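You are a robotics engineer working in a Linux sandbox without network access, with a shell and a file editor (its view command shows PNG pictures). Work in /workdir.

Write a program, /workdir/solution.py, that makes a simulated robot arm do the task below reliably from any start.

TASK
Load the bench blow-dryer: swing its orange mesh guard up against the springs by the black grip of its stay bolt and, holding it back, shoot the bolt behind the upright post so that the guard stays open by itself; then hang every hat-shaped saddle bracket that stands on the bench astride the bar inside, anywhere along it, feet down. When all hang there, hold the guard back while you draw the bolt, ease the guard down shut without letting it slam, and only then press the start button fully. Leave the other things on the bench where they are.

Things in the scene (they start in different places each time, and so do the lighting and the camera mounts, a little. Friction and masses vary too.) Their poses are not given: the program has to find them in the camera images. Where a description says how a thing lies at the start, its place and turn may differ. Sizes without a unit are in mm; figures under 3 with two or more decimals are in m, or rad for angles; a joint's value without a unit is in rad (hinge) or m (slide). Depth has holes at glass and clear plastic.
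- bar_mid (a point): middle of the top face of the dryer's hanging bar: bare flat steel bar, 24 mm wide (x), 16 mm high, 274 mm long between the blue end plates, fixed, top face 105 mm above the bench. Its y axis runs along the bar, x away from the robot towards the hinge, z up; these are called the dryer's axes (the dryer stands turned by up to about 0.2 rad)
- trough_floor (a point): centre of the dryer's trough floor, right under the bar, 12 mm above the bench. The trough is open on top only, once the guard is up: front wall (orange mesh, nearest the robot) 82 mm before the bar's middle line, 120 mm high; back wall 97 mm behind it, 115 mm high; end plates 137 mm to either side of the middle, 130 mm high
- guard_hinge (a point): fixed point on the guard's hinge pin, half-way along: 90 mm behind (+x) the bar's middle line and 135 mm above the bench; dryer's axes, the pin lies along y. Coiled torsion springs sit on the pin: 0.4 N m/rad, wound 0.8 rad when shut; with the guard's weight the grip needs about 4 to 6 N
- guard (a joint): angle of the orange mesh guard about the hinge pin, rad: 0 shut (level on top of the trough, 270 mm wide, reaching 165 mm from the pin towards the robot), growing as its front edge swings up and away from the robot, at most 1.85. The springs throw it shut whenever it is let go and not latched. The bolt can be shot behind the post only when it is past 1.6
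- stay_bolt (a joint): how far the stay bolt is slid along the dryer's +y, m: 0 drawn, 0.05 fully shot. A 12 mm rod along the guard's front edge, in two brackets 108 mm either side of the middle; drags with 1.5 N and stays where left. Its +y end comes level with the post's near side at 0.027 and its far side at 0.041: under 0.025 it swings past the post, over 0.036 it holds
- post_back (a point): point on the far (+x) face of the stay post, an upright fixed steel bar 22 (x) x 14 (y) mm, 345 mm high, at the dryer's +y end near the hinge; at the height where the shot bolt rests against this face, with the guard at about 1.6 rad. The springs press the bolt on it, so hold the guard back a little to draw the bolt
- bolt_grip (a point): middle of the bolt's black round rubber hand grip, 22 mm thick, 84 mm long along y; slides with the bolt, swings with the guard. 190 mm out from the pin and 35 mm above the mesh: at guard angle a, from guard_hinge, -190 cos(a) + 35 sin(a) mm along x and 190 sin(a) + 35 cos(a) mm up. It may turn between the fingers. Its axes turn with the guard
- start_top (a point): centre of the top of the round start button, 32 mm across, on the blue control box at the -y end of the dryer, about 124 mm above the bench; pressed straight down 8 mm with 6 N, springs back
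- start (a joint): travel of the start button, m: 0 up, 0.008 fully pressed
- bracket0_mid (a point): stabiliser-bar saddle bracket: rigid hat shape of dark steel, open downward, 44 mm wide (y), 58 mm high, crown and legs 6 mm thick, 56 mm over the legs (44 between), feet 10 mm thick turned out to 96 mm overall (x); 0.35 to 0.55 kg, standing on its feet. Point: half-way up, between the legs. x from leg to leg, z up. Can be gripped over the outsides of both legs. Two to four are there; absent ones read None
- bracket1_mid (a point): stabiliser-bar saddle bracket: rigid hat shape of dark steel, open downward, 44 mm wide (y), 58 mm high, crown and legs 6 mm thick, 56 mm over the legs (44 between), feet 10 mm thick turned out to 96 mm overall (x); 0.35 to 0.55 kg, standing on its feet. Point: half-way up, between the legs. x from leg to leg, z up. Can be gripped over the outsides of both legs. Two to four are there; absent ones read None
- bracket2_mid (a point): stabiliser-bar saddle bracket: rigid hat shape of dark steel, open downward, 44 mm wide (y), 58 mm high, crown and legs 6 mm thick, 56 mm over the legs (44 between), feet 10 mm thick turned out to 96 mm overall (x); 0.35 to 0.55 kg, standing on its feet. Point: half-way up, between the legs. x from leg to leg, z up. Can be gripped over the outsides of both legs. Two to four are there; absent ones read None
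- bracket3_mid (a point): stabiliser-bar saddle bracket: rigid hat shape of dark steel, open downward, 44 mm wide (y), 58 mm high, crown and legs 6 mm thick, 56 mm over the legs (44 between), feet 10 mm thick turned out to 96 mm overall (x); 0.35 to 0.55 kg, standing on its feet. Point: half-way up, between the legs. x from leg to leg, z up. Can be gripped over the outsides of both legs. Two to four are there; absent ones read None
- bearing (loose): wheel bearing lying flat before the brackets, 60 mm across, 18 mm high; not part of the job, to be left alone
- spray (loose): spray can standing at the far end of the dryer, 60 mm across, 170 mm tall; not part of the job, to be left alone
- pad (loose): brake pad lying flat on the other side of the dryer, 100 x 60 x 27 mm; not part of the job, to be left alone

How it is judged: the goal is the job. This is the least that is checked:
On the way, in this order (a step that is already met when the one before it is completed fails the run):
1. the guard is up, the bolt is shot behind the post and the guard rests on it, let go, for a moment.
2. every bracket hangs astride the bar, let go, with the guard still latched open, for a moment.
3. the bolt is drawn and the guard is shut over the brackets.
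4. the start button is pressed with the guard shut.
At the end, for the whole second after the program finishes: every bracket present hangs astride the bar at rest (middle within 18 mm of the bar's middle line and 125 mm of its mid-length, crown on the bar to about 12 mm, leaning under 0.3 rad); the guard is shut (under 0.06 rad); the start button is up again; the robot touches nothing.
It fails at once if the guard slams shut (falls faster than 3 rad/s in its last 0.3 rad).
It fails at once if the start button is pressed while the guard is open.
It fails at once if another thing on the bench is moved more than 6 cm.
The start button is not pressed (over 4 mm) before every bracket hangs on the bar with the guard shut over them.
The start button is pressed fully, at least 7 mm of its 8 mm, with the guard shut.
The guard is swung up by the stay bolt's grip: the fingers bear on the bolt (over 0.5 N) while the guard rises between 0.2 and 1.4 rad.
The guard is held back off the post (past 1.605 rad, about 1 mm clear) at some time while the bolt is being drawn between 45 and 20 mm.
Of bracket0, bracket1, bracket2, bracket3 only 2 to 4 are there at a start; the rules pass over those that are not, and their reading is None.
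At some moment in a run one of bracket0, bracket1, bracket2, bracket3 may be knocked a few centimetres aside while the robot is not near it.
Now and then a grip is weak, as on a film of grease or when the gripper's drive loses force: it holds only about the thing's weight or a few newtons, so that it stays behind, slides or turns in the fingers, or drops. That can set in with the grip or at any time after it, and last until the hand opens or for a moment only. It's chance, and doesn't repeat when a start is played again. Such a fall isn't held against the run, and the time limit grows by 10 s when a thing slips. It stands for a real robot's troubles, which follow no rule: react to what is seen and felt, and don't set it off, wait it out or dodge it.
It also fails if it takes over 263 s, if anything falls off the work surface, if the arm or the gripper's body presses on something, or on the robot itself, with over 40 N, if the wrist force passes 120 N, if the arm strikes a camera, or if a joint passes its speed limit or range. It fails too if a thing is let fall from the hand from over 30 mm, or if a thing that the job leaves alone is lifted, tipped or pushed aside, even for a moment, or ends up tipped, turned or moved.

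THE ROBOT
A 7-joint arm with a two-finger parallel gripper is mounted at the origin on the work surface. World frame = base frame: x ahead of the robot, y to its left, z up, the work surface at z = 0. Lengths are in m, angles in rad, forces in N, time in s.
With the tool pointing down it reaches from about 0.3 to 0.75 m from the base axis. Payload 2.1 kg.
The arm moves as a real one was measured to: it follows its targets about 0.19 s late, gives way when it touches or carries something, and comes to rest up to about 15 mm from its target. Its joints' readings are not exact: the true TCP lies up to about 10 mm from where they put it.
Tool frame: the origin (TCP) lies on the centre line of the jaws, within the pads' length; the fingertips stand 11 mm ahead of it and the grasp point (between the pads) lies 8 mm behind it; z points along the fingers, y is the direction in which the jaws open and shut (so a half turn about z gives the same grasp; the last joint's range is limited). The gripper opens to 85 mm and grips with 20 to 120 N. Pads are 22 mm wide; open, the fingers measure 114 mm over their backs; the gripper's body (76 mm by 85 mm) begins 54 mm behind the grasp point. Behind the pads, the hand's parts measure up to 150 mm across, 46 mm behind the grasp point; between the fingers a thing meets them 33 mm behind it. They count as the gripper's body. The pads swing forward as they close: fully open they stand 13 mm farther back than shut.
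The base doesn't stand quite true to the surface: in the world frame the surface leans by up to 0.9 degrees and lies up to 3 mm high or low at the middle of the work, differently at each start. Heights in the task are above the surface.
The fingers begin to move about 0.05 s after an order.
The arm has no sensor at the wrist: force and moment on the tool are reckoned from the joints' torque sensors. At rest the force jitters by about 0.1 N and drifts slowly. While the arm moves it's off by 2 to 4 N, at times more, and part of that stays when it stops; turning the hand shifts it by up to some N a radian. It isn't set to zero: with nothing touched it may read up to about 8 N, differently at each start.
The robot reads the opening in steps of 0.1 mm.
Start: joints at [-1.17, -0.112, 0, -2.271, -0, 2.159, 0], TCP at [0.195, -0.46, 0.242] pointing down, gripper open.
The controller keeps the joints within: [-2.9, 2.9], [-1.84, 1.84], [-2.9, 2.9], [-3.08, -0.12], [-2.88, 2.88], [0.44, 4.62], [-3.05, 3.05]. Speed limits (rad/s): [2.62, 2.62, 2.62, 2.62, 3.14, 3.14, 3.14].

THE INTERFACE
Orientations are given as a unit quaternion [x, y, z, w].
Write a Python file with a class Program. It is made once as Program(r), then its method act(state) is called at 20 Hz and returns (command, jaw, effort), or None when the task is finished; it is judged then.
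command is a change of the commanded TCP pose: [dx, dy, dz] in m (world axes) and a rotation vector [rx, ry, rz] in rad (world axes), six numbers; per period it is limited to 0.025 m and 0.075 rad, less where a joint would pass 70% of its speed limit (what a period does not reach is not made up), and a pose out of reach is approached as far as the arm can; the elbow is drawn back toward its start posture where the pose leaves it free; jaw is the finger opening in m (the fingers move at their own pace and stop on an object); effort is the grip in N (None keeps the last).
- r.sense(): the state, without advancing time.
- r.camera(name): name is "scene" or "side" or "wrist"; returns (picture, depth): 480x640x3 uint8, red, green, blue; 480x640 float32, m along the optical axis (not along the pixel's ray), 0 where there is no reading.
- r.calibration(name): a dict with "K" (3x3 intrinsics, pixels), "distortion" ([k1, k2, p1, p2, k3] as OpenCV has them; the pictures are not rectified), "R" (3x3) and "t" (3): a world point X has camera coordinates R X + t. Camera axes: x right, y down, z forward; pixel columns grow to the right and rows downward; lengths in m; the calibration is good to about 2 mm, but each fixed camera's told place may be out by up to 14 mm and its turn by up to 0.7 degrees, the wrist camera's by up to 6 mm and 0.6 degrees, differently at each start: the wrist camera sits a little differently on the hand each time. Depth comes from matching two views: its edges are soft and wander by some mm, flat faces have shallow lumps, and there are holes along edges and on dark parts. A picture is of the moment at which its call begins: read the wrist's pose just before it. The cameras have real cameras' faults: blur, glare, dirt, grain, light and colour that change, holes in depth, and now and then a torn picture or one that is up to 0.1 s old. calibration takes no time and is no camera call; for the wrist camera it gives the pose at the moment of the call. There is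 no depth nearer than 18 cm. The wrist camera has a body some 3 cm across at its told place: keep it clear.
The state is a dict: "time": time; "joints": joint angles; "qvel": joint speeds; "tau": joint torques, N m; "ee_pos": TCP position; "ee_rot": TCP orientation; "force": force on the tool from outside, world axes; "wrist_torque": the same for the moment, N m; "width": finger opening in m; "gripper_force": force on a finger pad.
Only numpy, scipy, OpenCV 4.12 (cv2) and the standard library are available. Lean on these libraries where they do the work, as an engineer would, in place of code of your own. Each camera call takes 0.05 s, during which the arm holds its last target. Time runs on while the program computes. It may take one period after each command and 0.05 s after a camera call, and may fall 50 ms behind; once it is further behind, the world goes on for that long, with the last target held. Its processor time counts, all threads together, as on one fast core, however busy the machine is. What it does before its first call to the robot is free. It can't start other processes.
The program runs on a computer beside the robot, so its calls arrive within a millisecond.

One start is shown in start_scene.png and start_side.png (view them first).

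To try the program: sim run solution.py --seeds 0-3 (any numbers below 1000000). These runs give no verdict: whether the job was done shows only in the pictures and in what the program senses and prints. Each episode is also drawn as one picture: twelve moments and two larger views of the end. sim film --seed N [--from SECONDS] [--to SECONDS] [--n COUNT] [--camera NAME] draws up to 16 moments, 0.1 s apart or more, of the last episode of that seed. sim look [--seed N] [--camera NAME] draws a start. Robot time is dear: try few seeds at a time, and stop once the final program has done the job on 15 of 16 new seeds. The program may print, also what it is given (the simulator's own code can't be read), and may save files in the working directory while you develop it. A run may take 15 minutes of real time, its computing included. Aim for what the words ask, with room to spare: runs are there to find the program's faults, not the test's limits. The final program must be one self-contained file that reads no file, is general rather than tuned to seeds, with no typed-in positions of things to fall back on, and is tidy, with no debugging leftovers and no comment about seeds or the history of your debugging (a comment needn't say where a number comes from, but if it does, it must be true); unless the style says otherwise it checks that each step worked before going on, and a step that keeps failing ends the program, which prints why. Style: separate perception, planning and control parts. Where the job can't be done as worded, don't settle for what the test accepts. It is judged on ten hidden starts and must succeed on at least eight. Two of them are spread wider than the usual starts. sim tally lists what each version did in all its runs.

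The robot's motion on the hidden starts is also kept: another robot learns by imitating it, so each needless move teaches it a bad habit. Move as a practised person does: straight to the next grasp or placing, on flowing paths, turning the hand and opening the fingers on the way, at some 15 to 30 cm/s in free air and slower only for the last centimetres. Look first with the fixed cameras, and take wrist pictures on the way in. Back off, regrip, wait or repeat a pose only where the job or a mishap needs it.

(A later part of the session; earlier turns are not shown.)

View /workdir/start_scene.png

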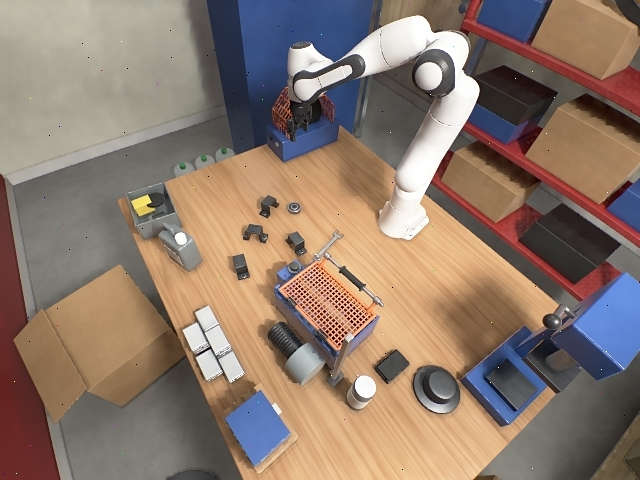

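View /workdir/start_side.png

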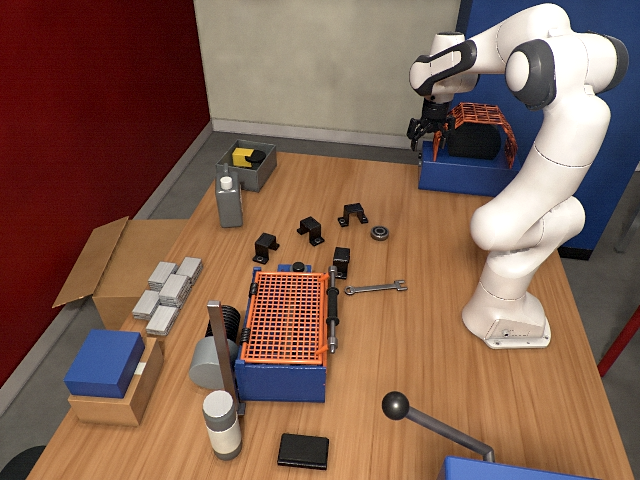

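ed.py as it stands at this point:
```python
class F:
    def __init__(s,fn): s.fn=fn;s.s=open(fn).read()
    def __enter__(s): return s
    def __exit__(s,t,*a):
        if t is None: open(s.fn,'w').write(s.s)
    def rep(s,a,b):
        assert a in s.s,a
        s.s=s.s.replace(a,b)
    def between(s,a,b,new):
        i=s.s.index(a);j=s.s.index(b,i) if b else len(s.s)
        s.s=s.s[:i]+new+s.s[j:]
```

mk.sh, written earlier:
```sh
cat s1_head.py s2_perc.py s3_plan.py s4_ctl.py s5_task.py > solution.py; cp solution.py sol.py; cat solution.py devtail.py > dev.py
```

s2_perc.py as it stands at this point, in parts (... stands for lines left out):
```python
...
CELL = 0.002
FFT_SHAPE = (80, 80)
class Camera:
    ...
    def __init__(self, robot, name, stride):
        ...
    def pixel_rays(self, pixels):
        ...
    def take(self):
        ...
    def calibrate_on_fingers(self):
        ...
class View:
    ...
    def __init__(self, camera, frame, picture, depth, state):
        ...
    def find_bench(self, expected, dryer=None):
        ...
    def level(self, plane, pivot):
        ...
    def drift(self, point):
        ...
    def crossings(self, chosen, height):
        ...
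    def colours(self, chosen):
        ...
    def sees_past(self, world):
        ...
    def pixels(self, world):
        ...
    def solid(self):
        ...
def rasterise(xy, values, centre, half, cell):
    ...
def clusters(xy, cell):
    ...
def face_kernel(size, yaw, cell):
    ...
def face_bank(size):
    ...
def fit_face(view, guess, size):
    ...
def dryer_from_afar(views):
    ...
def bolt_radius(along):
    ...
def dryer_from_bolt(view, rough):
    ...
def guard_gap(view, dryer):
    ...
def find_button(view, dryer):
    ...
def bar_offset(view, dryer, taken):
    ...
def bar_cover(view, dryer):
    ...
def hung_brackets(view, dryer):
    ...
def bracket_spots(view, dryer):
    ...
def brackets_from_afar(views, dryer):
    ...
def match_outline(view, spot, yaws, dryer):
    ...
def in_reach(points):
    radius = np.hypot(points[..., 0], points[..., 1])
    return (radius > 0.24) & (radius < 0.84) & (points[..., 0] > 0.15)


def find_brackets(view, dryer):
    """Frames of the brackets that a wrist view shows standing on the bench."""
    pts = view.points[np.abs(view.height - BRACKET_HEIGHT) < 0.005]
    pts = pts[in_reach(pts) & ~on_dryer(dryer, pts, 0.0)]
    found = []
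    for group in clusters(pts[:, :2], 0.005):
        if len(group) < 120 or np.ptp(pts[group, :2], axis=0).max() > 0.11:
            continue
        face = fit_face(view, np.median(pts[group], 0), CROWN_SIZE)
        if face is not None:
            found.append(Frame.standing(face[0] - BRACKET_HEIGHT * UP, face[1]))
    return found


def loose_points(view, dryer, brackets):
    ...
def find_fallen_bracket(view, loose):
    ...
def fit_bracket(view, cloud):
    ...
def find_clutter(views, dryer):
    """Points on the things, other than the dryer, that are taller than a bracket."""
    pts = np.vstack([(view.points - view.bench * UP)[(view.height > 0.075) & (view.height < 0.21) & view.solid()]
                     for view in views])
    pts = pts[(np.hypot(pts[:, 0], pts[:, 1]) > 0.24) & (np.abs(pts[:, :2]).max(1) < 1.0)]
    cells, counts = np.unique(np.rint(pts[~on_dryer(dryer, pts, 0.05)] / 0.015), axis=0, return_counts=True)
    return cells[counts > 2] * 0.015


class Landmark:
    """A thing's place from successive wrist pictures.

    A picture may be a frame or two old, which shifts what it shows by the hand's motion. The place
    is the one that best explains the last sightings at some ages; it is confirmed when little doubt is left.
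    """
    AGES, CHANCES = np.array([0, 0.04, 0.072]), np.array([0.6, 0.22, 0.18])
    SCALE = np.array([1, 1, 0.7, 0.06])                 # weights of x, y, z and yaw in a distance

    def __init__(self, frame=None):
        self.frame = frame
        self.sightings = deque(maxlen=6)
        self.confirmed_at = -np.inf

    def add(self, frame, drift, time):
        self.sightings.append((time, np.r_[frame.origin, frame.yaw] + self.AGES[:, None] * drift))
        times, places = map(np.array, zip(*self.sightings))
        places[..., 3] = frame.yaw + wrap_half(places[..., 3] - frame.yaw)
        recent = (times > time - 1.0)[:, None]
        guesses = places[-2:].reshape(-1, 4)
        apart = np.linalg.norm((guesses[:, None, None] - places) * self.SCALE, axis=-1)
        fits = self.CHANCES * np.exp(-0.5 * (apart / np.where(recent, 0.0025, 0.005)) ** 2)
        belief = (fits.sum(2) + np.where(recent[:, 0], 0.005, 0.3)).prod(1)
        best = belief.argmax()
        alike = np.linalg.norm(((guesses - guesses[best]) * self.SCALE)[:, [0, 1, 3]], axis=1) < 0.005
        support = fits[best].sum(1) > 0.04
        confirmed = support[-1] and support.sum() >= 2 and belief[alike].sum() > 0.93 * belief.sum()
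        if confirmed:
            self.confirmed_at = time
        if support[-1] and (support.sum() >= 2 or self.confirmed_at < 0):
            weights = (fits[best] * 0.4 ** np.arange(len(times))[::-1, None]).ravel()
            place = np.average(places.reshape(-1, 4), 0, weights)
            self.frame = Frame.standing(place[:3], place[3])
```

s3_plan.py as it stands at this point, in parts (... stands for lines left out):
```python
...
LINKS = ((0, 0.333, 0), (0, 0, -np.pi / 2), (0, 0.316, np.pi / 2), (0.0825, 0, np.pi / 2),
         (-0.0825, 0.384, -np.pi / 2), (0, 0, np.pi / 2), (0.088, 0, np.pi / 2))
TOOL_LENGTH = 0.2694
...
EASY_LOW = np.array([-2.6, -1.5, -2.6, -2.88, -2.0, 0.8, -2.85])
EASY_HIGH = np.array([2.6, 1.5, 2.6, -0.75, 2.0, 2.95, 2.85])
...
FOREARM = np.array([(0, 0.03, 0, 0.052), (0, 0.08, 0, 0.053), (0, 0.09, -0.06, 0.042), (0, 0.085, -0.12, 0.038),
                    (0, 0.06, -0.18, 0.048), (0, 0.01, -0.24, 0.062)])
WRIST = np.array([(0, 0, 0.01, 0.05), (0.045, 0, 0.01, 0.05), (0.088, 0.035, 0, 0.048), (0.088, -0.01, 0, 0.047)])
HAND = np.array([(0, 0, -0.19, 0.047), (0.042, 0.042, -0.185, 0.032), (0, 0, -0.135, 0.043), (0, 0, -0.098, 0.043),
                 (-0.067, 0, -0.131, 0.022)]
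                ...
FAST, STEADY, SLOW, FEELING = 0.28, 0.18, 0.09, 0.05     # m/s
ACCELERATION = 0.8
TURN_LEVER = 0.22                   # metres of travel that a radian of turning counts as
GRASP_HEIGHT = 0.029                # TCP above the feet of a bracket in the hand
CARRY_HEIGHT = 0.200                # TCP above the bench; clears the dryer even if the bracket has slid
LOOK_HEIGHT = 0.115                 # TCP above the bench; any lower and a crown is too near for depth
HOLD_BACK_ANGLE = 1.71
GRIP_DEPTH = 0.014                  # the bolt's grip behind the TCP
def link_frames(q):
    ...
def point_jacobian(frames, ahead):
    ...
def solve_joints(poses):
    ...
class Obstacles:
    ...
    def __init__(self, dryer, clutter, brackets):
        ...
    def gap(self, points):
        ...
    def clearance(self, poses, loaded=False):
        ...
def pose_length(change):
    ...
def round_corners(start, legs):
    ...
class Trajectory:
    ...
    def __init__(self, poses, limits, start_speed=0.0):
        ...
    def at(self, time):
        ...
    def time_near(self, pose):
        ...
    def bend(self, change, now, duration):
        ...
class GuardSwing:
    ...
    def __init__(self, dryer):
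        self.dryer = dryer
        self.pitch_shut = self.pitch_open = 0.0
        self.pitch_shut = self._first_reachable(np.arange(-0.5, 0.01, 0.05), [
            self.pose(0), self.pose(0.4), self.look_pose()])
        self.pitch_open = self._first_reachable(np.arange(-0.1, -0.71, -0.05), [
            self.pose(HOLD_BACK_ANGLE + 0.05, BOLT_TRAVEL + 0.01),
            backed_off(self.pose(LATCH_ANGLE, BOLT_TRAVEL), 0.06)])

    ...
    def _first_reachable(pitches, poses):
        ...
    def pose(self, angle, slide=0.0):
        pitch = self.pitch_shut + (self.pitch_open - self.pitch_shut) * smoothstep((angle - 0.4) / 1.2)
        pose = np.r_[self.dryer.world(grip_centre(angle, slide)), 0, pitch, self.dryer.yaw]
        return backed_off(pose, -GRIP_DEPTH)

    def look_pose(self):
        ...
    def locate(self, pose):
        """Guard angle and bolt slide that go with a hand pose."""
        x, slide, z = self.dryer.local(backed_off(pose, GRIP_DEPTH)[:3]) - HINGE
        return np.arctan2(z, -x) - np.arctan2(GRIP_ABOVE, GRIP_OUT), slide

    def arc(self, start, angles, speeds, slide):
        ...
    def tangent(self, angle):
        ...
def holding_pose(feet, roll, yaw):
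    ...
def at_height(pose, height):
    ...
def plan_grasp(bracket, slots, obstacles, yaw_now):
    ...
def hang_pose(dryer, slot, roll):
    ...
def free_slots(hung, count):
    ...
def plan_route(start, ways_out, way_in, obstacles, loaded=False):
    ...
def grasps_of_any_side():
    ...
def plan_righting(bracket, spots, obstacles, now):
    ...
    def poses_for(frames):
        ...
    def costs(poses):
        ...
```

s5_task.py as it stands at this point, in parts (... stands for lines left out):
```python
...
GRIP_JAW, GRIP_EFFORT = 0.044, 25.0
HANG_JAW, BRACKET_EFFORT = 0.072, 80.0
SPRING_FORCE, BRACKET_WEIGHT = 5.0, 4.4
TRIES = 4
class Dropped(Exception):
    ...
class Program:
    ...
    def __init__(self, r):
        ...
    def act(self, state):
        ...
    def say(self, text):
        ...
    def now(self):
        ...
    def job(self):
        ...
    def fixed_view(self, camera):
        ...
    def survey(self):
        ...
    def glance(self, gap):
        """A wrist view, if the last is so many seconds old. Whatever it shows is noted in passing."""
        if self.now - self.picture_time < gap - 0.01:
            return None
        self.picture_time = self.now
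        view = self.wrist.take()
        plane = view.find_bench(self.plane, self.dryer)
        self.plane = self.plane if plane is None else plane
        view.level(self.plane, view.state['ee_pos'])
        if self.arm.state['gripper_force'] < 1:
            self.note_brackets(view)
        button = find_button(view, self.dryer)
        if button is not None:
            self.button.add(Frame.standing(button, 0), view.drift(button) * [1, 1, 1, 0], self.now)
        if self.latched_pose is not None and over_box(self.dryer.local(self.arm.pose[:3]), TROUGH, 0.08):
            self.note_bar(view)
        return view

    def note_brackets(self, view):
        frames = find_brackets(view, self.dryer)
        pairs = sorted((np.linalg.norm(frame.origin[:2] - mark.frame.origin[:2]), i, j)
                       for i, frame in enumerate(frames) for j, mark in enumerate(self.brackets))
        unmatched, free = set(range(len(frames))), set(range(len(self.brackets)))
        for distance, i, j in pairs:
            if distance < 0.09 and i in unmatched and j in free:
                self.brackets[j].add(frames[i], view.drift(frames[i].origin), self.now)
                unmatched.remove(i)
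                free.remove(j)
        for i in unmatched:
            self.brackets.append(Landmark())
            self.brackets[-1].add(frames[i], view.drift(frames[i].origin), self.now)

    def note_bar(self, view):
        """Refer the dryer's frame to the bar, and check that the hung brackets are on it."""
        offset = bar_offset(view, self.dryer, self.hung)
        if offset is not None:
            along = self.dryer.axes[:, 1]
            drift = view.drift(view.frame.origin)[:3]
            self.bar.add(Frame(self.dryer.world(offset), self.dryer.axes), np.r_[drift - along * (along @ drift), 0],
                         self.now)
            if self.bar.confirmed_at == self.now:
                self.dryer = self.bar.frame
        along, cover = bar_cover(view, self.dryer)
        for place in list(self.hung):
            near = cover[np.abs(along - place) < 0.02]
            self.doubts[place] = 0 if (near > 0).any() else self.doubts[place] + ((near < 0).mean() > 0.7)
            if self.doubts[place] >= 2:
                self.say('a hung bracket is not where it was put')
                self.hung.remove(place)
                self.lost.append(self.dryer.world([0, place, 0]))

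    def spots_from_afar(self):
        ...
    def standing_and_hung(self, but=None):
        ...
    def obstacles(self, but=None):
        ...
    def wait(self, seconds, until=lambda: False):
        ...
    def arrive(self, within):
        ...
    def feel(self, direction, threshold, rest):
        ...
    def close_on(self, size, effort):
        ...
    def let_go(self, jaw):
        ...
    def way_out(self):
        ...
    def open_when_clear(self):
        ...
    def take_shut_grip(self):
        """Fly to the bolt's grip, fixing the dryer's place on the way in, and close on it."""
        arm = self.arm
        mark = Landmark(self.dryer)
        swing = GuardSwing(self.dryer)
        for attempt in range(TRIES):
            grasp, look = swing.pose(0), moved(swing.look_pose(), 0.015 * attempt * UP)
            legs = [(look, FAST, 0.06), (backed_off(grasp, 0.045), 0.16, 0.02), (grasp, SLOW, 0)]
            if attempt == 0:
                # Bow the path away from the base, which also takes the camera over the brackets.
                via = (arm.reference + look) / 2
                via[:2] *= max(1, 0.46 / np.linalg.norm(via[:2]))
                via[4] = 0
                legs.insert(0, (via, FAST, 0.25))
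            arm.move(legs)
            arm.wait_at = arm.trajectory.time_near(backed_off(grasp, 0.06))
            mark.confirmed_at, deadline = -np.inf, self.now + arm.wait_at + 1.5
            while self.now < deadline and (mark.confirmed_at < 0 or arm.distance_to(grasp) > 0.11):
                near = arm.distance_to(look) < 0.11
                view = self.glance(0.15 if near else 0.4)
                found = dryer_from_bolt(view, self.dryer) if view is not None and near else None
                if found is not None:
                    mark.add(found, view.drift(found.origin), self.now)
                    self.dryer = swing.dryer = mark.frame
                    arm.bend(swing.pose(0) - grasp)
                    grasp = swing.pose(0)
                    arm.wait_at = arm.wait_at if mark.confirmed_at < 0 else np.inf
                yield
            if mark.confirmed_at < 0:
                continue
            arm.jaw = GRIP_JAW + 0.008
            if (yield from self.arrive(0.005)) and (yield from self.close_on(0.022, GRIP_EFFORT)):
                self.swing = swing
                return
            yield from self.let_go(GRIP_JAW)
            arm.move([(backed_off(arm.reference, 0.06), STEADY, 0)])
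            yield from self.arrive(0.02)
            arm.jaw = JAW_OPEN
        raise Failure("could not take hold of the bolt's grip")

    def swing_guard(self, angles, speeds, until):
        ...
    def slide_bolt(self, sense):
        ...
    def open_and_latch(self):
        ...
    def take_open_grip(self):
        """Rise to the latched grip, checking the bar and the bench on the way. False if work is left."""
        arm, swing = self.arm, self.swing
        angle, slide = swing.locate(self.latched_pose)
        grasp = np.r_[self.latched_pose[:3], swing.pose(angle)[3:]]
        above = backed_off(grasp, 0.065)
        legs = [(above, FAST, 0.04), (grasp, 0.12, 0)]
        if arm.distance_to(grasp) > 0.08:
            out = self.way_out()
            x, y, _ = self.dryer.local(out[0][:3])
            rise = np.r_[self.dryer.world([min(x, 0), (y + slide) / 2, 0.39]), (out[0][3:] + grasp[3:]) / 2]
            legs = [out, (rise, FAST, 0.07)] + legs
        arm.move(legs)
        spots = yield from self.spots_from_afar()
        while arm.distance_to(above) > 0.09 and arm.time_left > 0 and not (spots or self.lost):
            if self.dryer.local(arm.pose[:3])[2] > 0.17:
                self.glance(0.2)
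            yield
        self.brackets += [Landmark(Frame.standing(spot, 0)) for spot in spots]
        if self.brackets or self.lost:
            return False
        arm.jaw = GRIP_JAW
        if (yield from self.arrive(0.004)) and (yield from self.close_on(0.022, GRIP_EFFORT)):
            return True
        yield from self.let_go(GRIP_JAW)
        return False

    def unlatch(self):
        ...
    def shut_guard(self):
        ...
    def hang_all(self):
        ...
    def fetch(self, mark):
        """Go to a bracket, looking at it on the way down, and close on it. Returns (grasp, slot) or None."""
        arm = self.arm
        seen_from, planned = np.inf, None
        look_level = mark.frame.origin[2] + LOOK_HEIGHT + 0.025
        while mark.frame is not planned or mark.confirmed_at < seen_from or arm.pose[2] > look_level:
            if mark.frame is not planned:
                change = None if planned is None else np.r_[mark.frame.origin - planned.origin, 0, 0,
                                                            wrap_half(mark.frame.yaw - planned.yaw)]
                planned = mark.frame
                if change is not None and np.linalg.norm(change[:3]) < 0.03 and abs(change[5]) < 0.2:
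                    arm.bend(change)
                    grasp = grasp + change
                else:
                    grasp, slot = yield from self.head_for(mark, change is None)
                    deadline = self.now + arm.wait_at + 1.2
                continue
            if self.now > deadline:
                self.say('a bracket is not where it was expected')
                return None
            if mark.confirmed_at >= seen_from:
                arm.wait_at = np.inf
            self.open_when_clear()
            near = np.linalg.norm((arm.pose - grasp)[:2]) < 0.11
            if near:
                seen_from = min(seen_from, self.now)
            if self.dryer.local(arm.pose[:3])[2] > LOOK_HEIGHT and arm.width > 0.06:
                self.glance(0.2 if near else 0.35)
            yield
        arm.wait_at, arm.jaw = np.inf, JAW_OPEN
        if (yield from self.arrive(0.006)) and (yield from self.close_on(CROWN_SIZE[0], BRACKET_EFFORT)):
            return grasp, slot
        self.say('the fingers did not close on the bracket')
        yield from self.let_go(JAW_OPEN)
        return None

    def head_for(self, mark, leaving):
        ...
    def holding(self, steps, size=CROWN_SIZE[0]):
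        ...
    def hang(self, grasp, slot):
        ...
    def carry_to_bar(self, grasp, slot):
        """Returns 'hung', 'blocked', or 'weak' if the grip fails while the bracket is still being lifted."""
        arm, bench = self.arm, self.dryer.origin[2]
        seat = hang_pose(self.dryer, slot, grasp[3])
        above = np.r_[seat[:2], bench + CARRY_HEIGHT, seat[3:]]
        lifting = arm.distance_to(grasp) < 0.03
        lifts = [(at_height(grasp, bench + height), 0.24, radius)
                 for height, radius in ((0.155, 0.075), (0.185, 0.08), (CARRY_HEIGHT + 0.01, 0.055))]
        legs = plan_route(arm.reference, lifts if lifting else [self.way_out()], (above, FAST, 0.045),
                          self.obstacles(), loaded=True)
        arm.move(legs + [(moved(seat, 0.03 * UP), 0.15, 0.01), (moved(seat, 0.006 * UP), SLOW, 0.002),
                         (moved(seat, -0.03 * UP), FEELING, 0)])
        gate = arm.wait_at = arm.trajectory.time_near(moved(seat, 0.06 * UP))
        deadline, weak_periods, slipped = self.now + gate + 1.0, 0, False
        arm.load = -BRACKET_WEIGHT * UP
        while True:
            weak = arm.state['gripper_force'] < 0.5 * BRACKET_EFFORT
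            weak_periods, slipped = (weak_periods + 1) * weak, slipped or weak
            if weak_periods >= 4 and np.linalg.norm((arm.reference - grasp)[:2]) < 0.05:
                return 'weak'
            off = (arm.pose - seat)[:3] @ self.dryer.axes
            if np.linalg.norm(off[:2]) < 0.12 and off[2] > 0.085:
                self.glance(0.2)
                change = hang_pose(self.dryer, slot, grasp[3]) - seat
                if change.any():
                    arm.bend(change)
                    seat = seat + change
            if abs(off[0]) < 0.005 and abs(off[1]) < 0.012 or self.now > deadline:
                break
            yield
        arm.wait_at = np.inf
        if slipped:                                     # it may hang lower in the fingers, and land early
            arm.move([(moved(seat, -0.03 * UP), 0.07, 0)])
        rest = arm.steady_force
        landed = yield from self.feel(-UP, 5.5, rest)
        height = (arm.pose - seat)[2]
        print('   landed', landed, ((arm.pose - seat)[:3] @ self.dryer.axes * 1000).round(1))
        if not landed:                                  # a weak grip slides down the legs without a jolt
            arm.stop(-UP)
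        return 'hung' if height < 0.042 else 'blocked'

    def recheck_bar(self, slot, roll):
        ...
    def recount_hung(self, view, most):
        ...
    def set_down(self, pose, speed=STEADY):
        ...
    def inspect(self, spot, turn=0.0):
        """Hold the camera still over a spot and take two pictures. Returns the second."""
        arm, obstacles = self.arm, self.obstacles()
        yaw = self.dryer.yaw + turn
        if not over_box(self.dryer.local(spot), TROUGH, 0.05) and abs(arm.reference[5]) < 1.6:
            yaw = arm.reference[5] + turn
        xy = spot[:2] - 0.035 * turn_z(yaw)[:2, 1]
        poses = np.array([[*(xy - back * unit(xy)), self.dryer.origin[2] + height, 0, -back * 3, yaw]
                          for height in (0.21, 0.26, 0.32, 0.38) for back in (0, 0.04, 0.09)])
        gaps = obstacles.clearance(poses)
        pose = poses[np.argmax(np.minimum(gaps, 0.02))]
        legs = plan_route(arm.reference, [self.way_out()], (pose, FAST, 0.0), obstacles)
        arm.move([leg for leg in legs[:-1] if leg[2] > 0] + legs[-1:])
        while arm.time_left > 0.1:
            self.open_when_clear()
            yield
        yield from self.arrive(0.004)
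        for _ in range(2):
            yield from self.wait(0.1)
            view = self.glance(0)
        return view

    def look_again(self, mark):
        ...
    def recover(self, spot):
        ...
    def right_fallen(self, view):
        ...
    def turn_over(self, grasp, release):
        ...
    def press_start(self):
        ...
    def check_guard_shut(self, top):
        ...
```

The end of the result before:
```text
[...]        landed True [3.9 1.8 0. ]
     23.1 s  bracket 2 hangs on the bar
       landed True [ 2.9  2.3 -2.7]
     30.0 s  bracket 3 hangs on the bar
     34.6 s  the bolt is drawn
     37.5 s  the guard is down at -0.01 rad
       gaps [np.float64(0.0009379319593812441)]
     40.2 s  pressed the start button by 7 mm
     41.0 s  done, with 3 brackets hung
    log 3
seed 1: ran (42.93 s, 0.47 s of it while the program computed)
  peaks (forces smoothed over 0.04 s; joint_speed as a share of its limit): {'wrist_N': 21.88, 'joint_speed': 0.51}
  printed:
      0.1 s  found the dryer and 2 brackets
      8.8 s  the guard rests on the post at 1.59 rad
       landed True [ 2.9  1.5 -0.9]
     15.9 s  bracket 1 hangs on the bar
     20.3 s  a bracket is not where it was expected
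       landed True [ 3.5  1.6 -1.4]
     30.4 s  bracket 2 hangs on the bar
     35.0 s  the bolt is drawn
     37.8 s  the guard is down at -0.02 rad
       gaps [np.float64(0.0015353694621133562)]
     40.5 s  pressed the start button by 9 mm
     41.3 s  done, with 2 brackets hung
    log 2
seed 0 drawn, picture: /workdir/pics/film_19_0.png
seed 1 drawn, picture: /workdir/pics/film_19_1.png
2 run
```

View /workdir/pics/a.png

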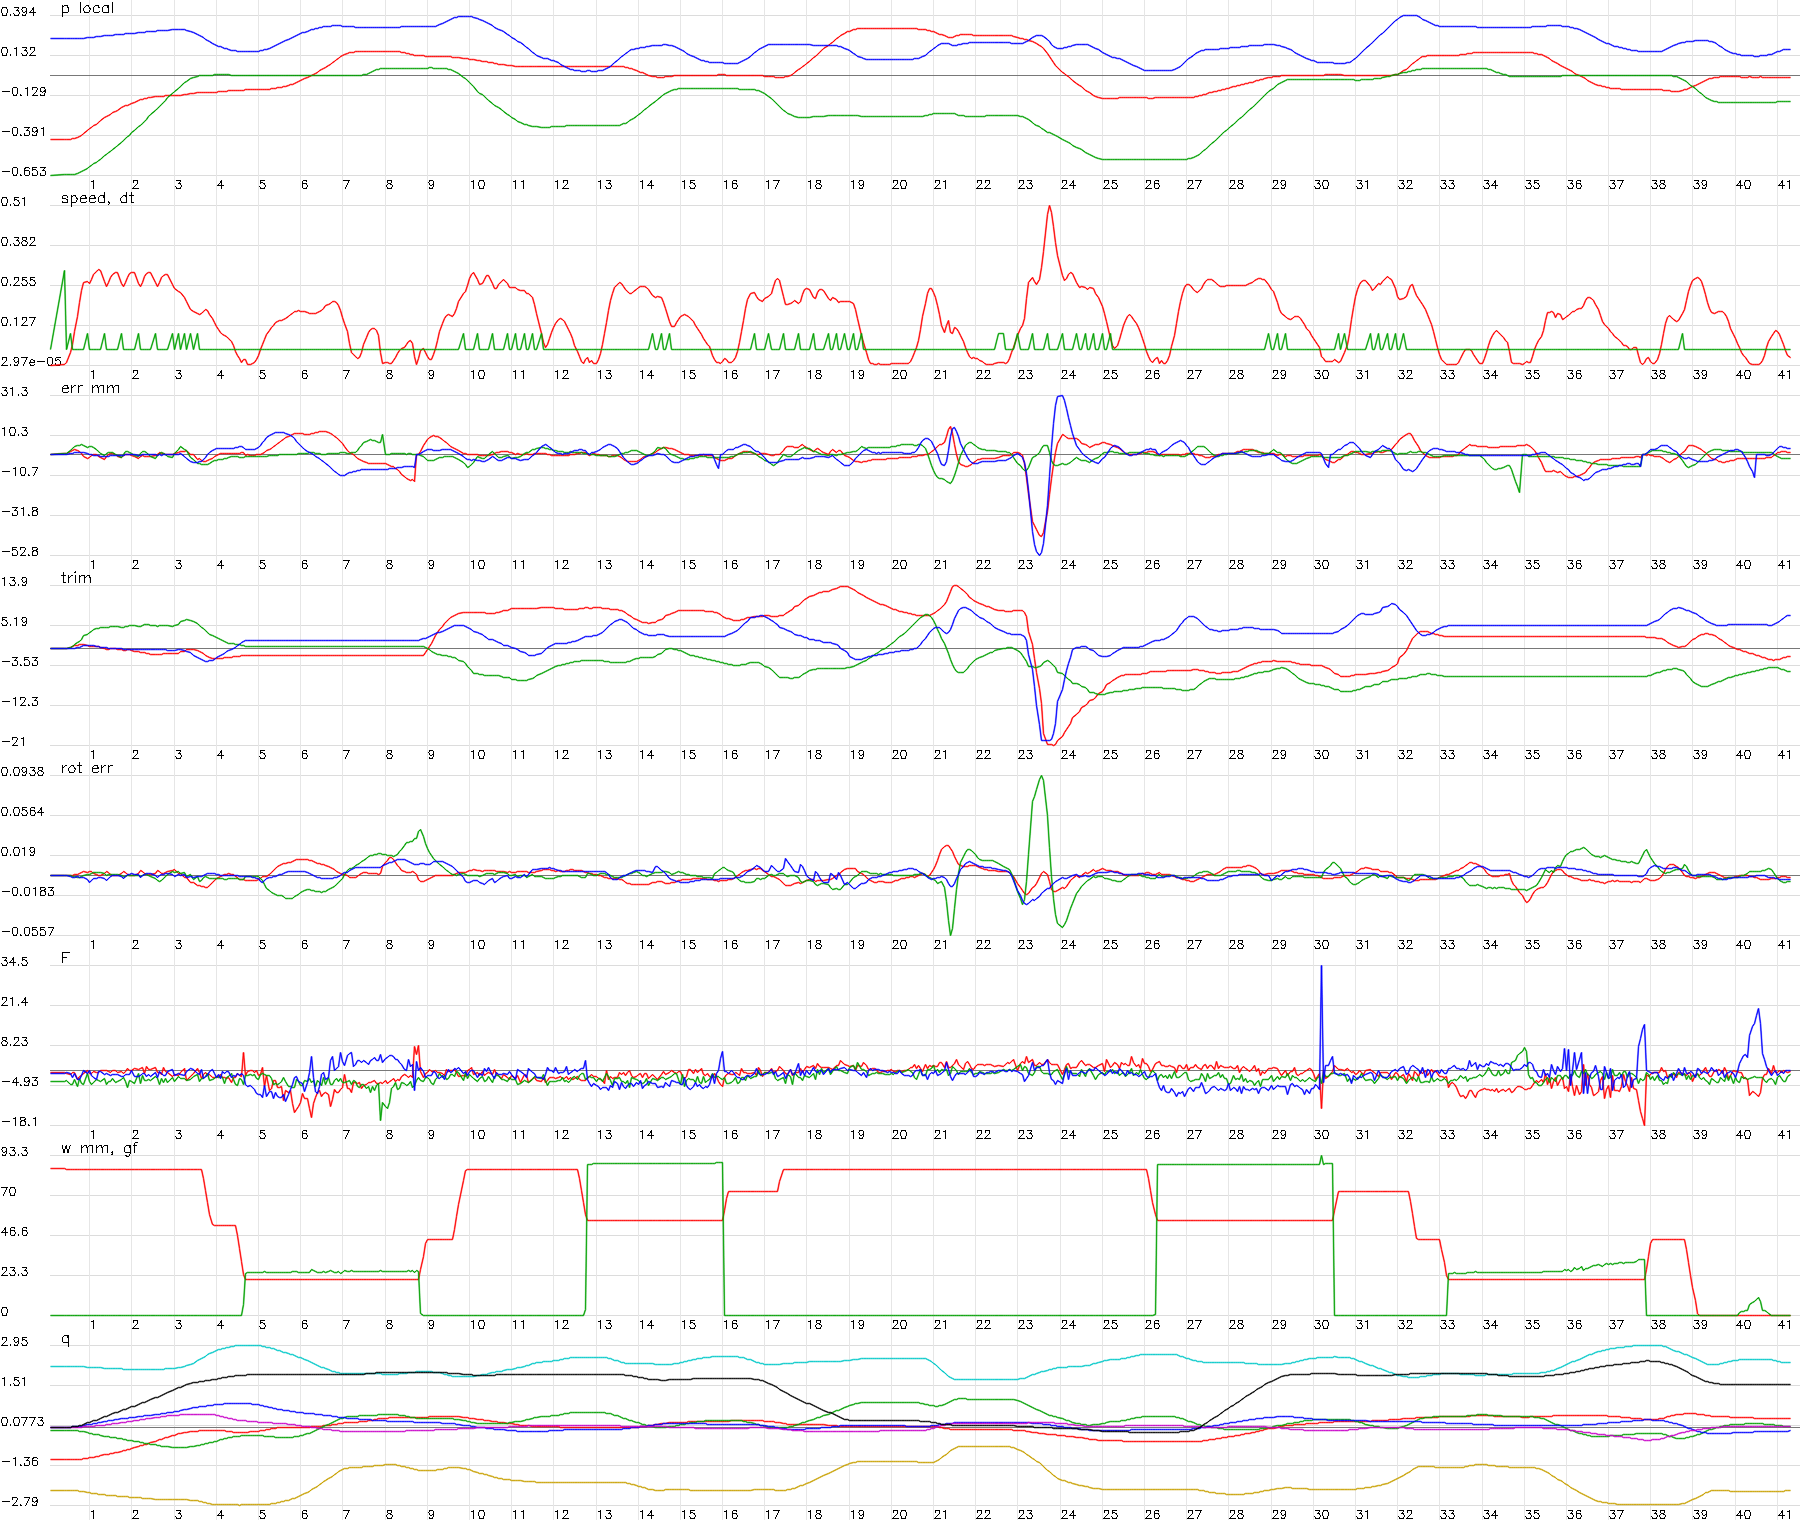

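```bash
cd /workdir; python3 rl.py 2 23.5 26 | cut -c1-200; python3 rl.py 3 8 30 | grep -v ' \[\] \['; python3 rl.py 2 9 20 | grep -v ' \[\] \['; python3 rl.py 2 9.5 20 >/dev/null
```

View /workdir/pics/b.png

View /workdir/pics/film_19_0.png

```text
23.60 [ 173. -356.  255.] bolt None btn None bar None [] []
23.95 [  48. -400.  176.] bolt None btn None bar None [] []
24.30 [ -33. -458.  195.] bolt None btn None bar None [array([-153., -555.,    2.,  109.])] []
24.50 [ -76. -489.  204.] bolt None btn None bar None [array([-145., -552.,    0.,  109.])] []
24.70 [-115. -518.  196.] bolt None btn None bar None [array([-159., -560.,   -4.,  109.])] []
24.90 [-145. -543.  168.] bolt None btn None bar None [array([-148., -552.,    1.,  112.])] []
25.10 [-151. -552.  132.] bolt None btn None bar None [array([-148., -553.,    1.,  109.])] []
10.26 [ 163. -180.  313.] bolt None btn None bar None [array([ 192., -141.,   -2.,  -84.])] []
10.46 [ 165. -184.  255.] bolt None btn None bar None [array([ 192., -140.,  -13.,  -82.])] []
10.66 [ 168. -180.  201.] bolt None btn None bar None [array([ 194., -138.,  -12.,  -78.])] []
10.86 [ 173. -171.  156.] bolt None btn None bar None [array([ 194., -137.,  -10.,  -77.])] []
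18.41 [  53. -234.  196.] bolt None btn [  -2. -183.  120.] bar [ 4.3  0.  -4.3] [array([-104., -362.,   -4.,   66.]), array([ 109., -232.,   -4.,   79.])] []
18.61 [  83. -235.  179.] bolt None btn [  -8. -181.  117.] bar None [array([ 102., -233.,   -7.,   76.])] []
18.81 [  95. -234.  144.] bolt None btn None bar None [array([  98., -231.,   -2.,   76.])] []
24.86 [ -83. -262.  199.] bolt None btn [ -14. -178.  121.] bar None [array([-125., -352.,   -3.,   62.])] []
25.06 [-103. -303.  197.] bolt None btn [ -27. -189.  120.] bar None [array([-129., -369.,   -4.,   67.])] []
25.26 [-118. -335.  183.] bolt None btn None bar None [array([-129., -365.,  -11.,   66.])] []
25.46 [-124. -350.  149.] bolt None btn None bar None [array([-127., -356.,  -11.,   62.])] []
11.00 [  62. -274.  249.] bolt None btn [ -10. -184.  118.] bar [ 2.5  0.  -6.3] [array([  55., -337.,   -6.,  -50.]), array([ 314., -267.,   -9.,  149.])] []
11.20 [  57. -307.  214.] bolt None btn [ -10. -184.  117.] bar [ 1.3  0.  -7.2] [array([  57., -335.,   -7.,  -47.])] []
11.40 [  54. -329.  172.] bolt None btn [  -8. -186.  109.] bar None [array([  58., -336.,  -15.,  -45.])] []
11.60 [  54. -338.  130.] bolt None btn None bar None [array([  58., -331.,   -1.,  -45.])] []
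```

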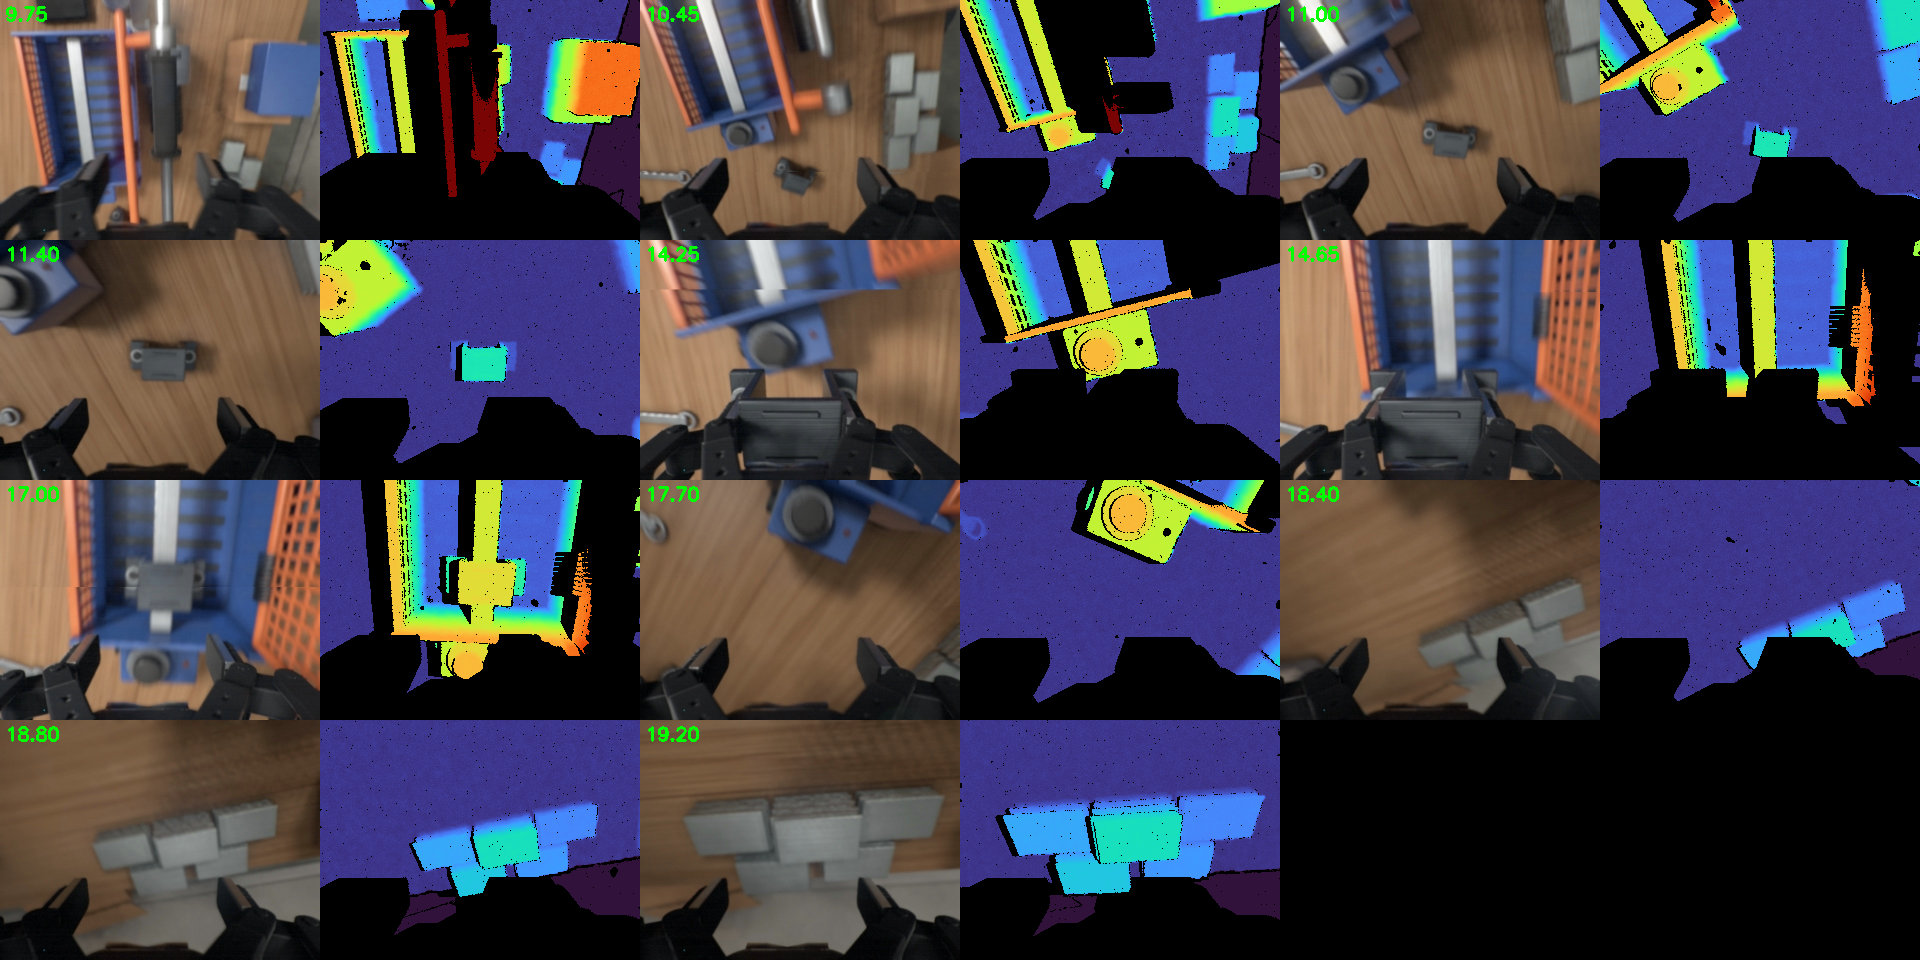

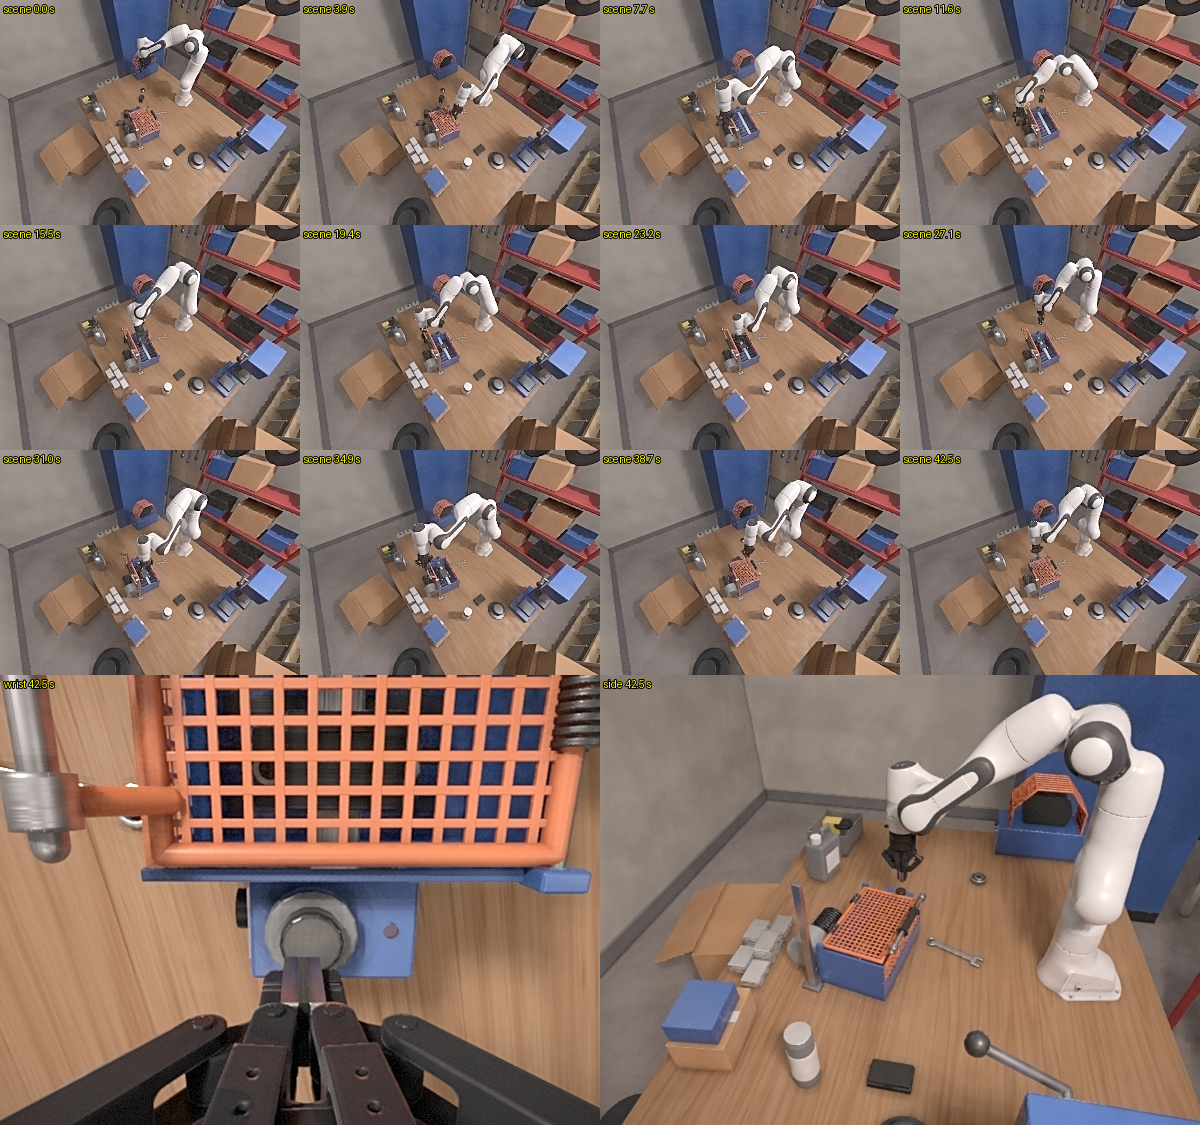

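```bash
cd /workdir; python3 - <<'E'
from ed import F
with F('s2_perc.py') as f:
    f.rep('''        if face is not None:
            found.append(Frame.standing(face[0] - BRACKET_HEIGHT * UP, face[1]))
''','''        if face is None:
            continue
        frame = Frame.standing(face[0] - BRACKET_HEIGHT * UP, face[1])
        around = frame.local(raised)
        around = around[over_box(around, (-0.05, 0.05, -0.034, 0.034))]
        if np.mean(box_distance(around, BRACKET) > 0.008) < 0.15:
            found.append(frame)
''')
    f.rep('''    pts = pts[in_reach(pts) & ~on_dryer(dryer, pts, 0.0)]
    found = []
''','''    pts = pts[in_reach(pts) & ~on_dryer(dryer, pts, 0.0)]
    raised = view.points[(view.height > 0.02) & (view.height < 0.07)]
    found = []
''')
    f.rep("(radius < 0.84)","(radius < 0.82)")
    f.rep("np.array([0.6, 0.22, 0.18])","np.array([0.5, 0.28, 0.22])")
    f.between("    def add(self",None,'''    def add(self, frame, drift, time, level=None):
        """Note a sighting. The level, if given, is about where the thing's z is known to be."""
        self.sightings.append((time, np.r_[frame.origin, frame.yaw] + self.AGES[:, None] * drift))
        times, places = map(np.array, zip(*self.sightings))
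        places[..., 3] = frame.yaw + wrap_half(places[..., 3] - frame.yaw)
        recent = times > time - 1.0
        guesses = places[-1]
        apart = np.linalg.norm((guesses[:, None, None] - places[:-1]) * self.SCALE, axis=-1)
        spread = np.minimum(0.003 + 0.002 * (time - times[:-1, None]), 0.006)
        fits = self.CHANCES * np.exp(-0.5 * (apart / spread) ** 2)
        belief = self.CHANCES * (fits.sum(2) + np.where(recent[:-1], 0.005, 0.2)).prod(1)
        if level is not None:
            belief *= np.exp(-0.5 * ((guesses[:, 2] - level) / 0.006) ** 2) + 0.02
        belief /= belief.sum()
        place = belief @ guesses
        doubt = np.sqrt(belief @ (((guesses - place) * self.SCALE)[:, [0, 1, 3]] ** 2).sum(1))
        supported = (fits[belief.argmax()].sum(1) > 0.04).any()
        if supported and doubt < 0.005:
            self.confirmed_at = time
        if self.confirmed_at == time or self.confirmed_at < 0:
            self.frame = Frame.standing(place[:3], place[3])


''')
with F('s3_plan.py') as f:
    f.rep("        self.pitch_shut = self.pitch_open = 0.0\n","        self.pitch_shut = self.pitch_open = 0.0\n        self.along = 0.0                                # where along the grip the hand holds it\n")
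    f.rep("grip_centre(angle, slide)), 0, pitch","grip_centre(angle, slide + self.along)), 0, pitch")
    f.rep("np.arctan2(GRIP_ABOVE, GRIP_OUT), slide\n",'''np.arctan2(GRIP_ABOVE, GRIP_OUT), slide - self.along

    def taken_at(self, pose, slide):
        """The hand has closed on the grip at a pose, with the bolt slid so far."""
        self.along += self.locate(pose)[1] - slide
''')
with F('s5_task.py') as f:
    f.rep("                self.swing = swing\n","                swing.taken_at(arm.pose, 0.0)\n                self.swing = swing\n")
    f.rep("GRIP_EFFORT)):\n            return True","GRIP_EFFORT)):\n            swing.taken_at(arm.pose, BOLT_TRAVEL)\n            return True")
    f.rep("view.drift(button) * [1, 1, 1, 0], self.now)","view.drift(button) * [1, 1, 1, 0], self.now,\n                            self.level + BUTTON_TOP)")
    f.rep("self.level + BUTTON_TOP","self.dryer.origin[2] + BUTTON_TOP")
    f.between("        unmatched, free =","    def note_bar",'''        marks = {}
        for distance, i, j in pairs:
            if distance < 0.09 and i not in marks and self.brackets[j] not in marks.values():
                marks[i] = self.brackets[j]
        for i, frame in enumerate(frames):
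            if i not in marks:
                marks[i] = Landmark()
                self.brackets.append(marks[i])
            marks[i].add(frame, view.drift(frame.origin), self.now, self.dryer.origin[2] - 0.002)

''')
    f.rep("self.dryer.origin[2] - 0.002)","self.dryer.origin[2])")
    f.rep("                         self.now)\n            if self.bar","                         self.now, self.dryer.origin[2])\n            if self.bar")
    f.rep("self.glance(0.2 if near else 0.35)","self.glance(0.35 if not near else 0.2 if arm.pose[2] > look_level + 0.04 else 0.15)")
    f.rep("LOOK_HEIGHT + 0.025","LOOK_HEIGHT + 0.015")
    f.rep('''        poses = np.array([[*(xy - back * unit(xy)), self.dryer.origin[2] + height, 0, -back * 3, yaw]
''','''        xy *= min(1, 0.7 / np.linalg.norm(xy))
        poses = np.array([[*(xy - back * unit(xy)), self.dryer.origin[2] + height, 0, 0, yaw]
''')
    f.rep("(moved(seat, 0.03 * UP), 0.15, 0.01), (moved(seat, 0.006 * UP), SLOW, 0.002)","(moved(seat, 0.03 * UP), 0.16, 0.01), (moved(seat, 0.008 * UP), SLOW, 0.002)")
E
sh mk.sh; sim run dev.py --seeds 2-7
```

```text
seed 2: ran (55.24 s, 0.59 s of it while the program computed)
  peaks (forces smoothed over 0.04 s; joint_speed as a share of its limit): {'wrist_N': 24.01, 'joint_speed': 0.44}
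  printed:
      0.1 s  found the dryer and 4 brackets
      8.9 s  the guard rests on the post at 1.58 rad
       landed True [ 3.2  2.7 -1.2]
     16.7 s  bracket 1 hangs on the bar
       landed True [ 3.1  2.4 -2.8]
     24.5 s  bracket 2 hangs on the bar
       landed True [ 2.3  2.8 -2.6]
     33.4 s  bracket 3 hangs on the bar
       landed True [ 1.8  2.4 -1.8]
     42.7 s  bracket 4 hangs on the bar
     47.3 s  the bolt is drawn
     50.2 s  the guard is down at -0.00 rad
       gaps [np.float64(0.0011251698886137473)]
     52.8 s  pressed the start button by 6 mm
     53.5 s  done, with 4 brackets hung
    log 8
seed 3: ran (20.37 s, 0.17 s of it while the program computed)
  peaks (forces smoothed over 0.04 s; joint_speed as a share of its limit): {'wrist_N': 25.64, 'joint_speed': 0.4}
  printed:
      0.1 s  found the dryer and 2 brackets
      8.1 s  the bolt did not latch
     10.4 s  the bolt did not latch
     12.7 s  the bolt did not latch
     15.0 s  the bolt did not latch
     18.9 s  the guard is down at -0.02 rad
     19.1 s  stopped: the bolt does not latch behind the post
    log 4
seed 4: ran (68.08 s, 0.92 s of it while the program computed)
  peaks (forces smoothed over 0.04 s; joint_speed as a share of its limit): {'wrist_N': 34.73, 'joint_speed': 0.4}
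  printed:
      0.1 s  found the dryer and 2 brackets
      8.7 s  the bolt did not latch
     10.8 s  the bolt did not latch
     13.8 s  the guard rests on the post at 1.59 rad
     17.5 s  the fingers did not close on the bracket
     22.0 s  the fingers did not close on the bracket
     26.0 s  the fingers did not close on the bracket
     30.6 s  the fingers did not close on the bracket
     35.2 s  the fingers did not close on the bracket
     39.2 s  the fingers did not close on the bracket
     43.8 s  the fingers did not close on the bracket
     48.4 s  the fingers did not close on the bracket
     53.1 s  the fingers did not close on the bracket
     57.0 s  it stands on the bench
     58.5 s  the fingers did not close on the bracket
     62.4 s  it stands on the bench
     63.9 s  the fingers did not close on the bracket
     66.0 s  stopped: the brackets keep going wrong
    log 9
seed 5: ran (37.12 s, 0.42 s of it while the program computed)
  peaks (forces smoothed over 0.04 s; joint_speed as a share of its limit): {'wrist_N': 21.68, 'joint_speed': 0.39}
  printed:
      0.1 s  found the dryer and 2 brackets
      9.0 s  the guard rests on the post at 1.58 rad
       landed True [ 2.8  2.4 -0. ]
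     16.5 s  bracket 1 hangs on the bar
       landed True [ 2.2  2.  -2.9]
     24.8 s  bracket 2 hangs on the bar
     29.3 s  the bolt is drawn
     32.2 s  the guard is down at -0.01 rad
       gaps [np.float64(0.0007482424264341758)]
     34.8 s  pressed the start button by 5 mm
     35.6 s  done, with 2 brackets hung
    log 6
seed 6: ran (19.68 s, 0.18 s of it while the program computed)
  peaks (forces smoothed over 0.04 s; joint_speed as a share of its limit): {'wrist_N': 27.89, 'joint_speed': 0.41}
  printed:
      0.1 s  found the dryer and 3 brackets
      8.3 s  the bolt did not latch
     10.4 s  the bolt did not latch
     12.5 s  the bolt did not latch
     14.6 s  the bolt did not latch
     18.2 s  the guard is down at -0.02 rad
     18.4 s  stopped: the bolt does not latch behind the post
    log 5
seed 7: ran (18.04 s, 0.14 s of it while the program computed)
  peaks (forces smoothed over 0.04 s; joint_speed as a share of its limit): {'wrist_N': 65.09, 'joint_speed': 0.59}
  printed:
      0.1 s  found the dryer and 2 brackets
      8.4 s  the bolt did not latch
     10.6 s  the bolt did not latch
     12.3 s  the bolt did not latch
     14.0 s  the bolt did not latch
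     16.7 s  stopped: the bolt's grip slid out of the fingers
    log 7
seed 2 drawn, picture: /workdir/pics/film_25_2.png
seed 3 drawn, picture: /workdir/pics/film_25_3.png
seed 4 drawn, picture: /workdir/pics/film_25_4.png
seed 5 drawn, picture: /workdir/pics/film_25_5.png
seed 6 drawn, picture: /workdir/pics/film_25_6.png
seed 7 drawn, picture: /workdir/pics/film_25_7.png
6 run
```

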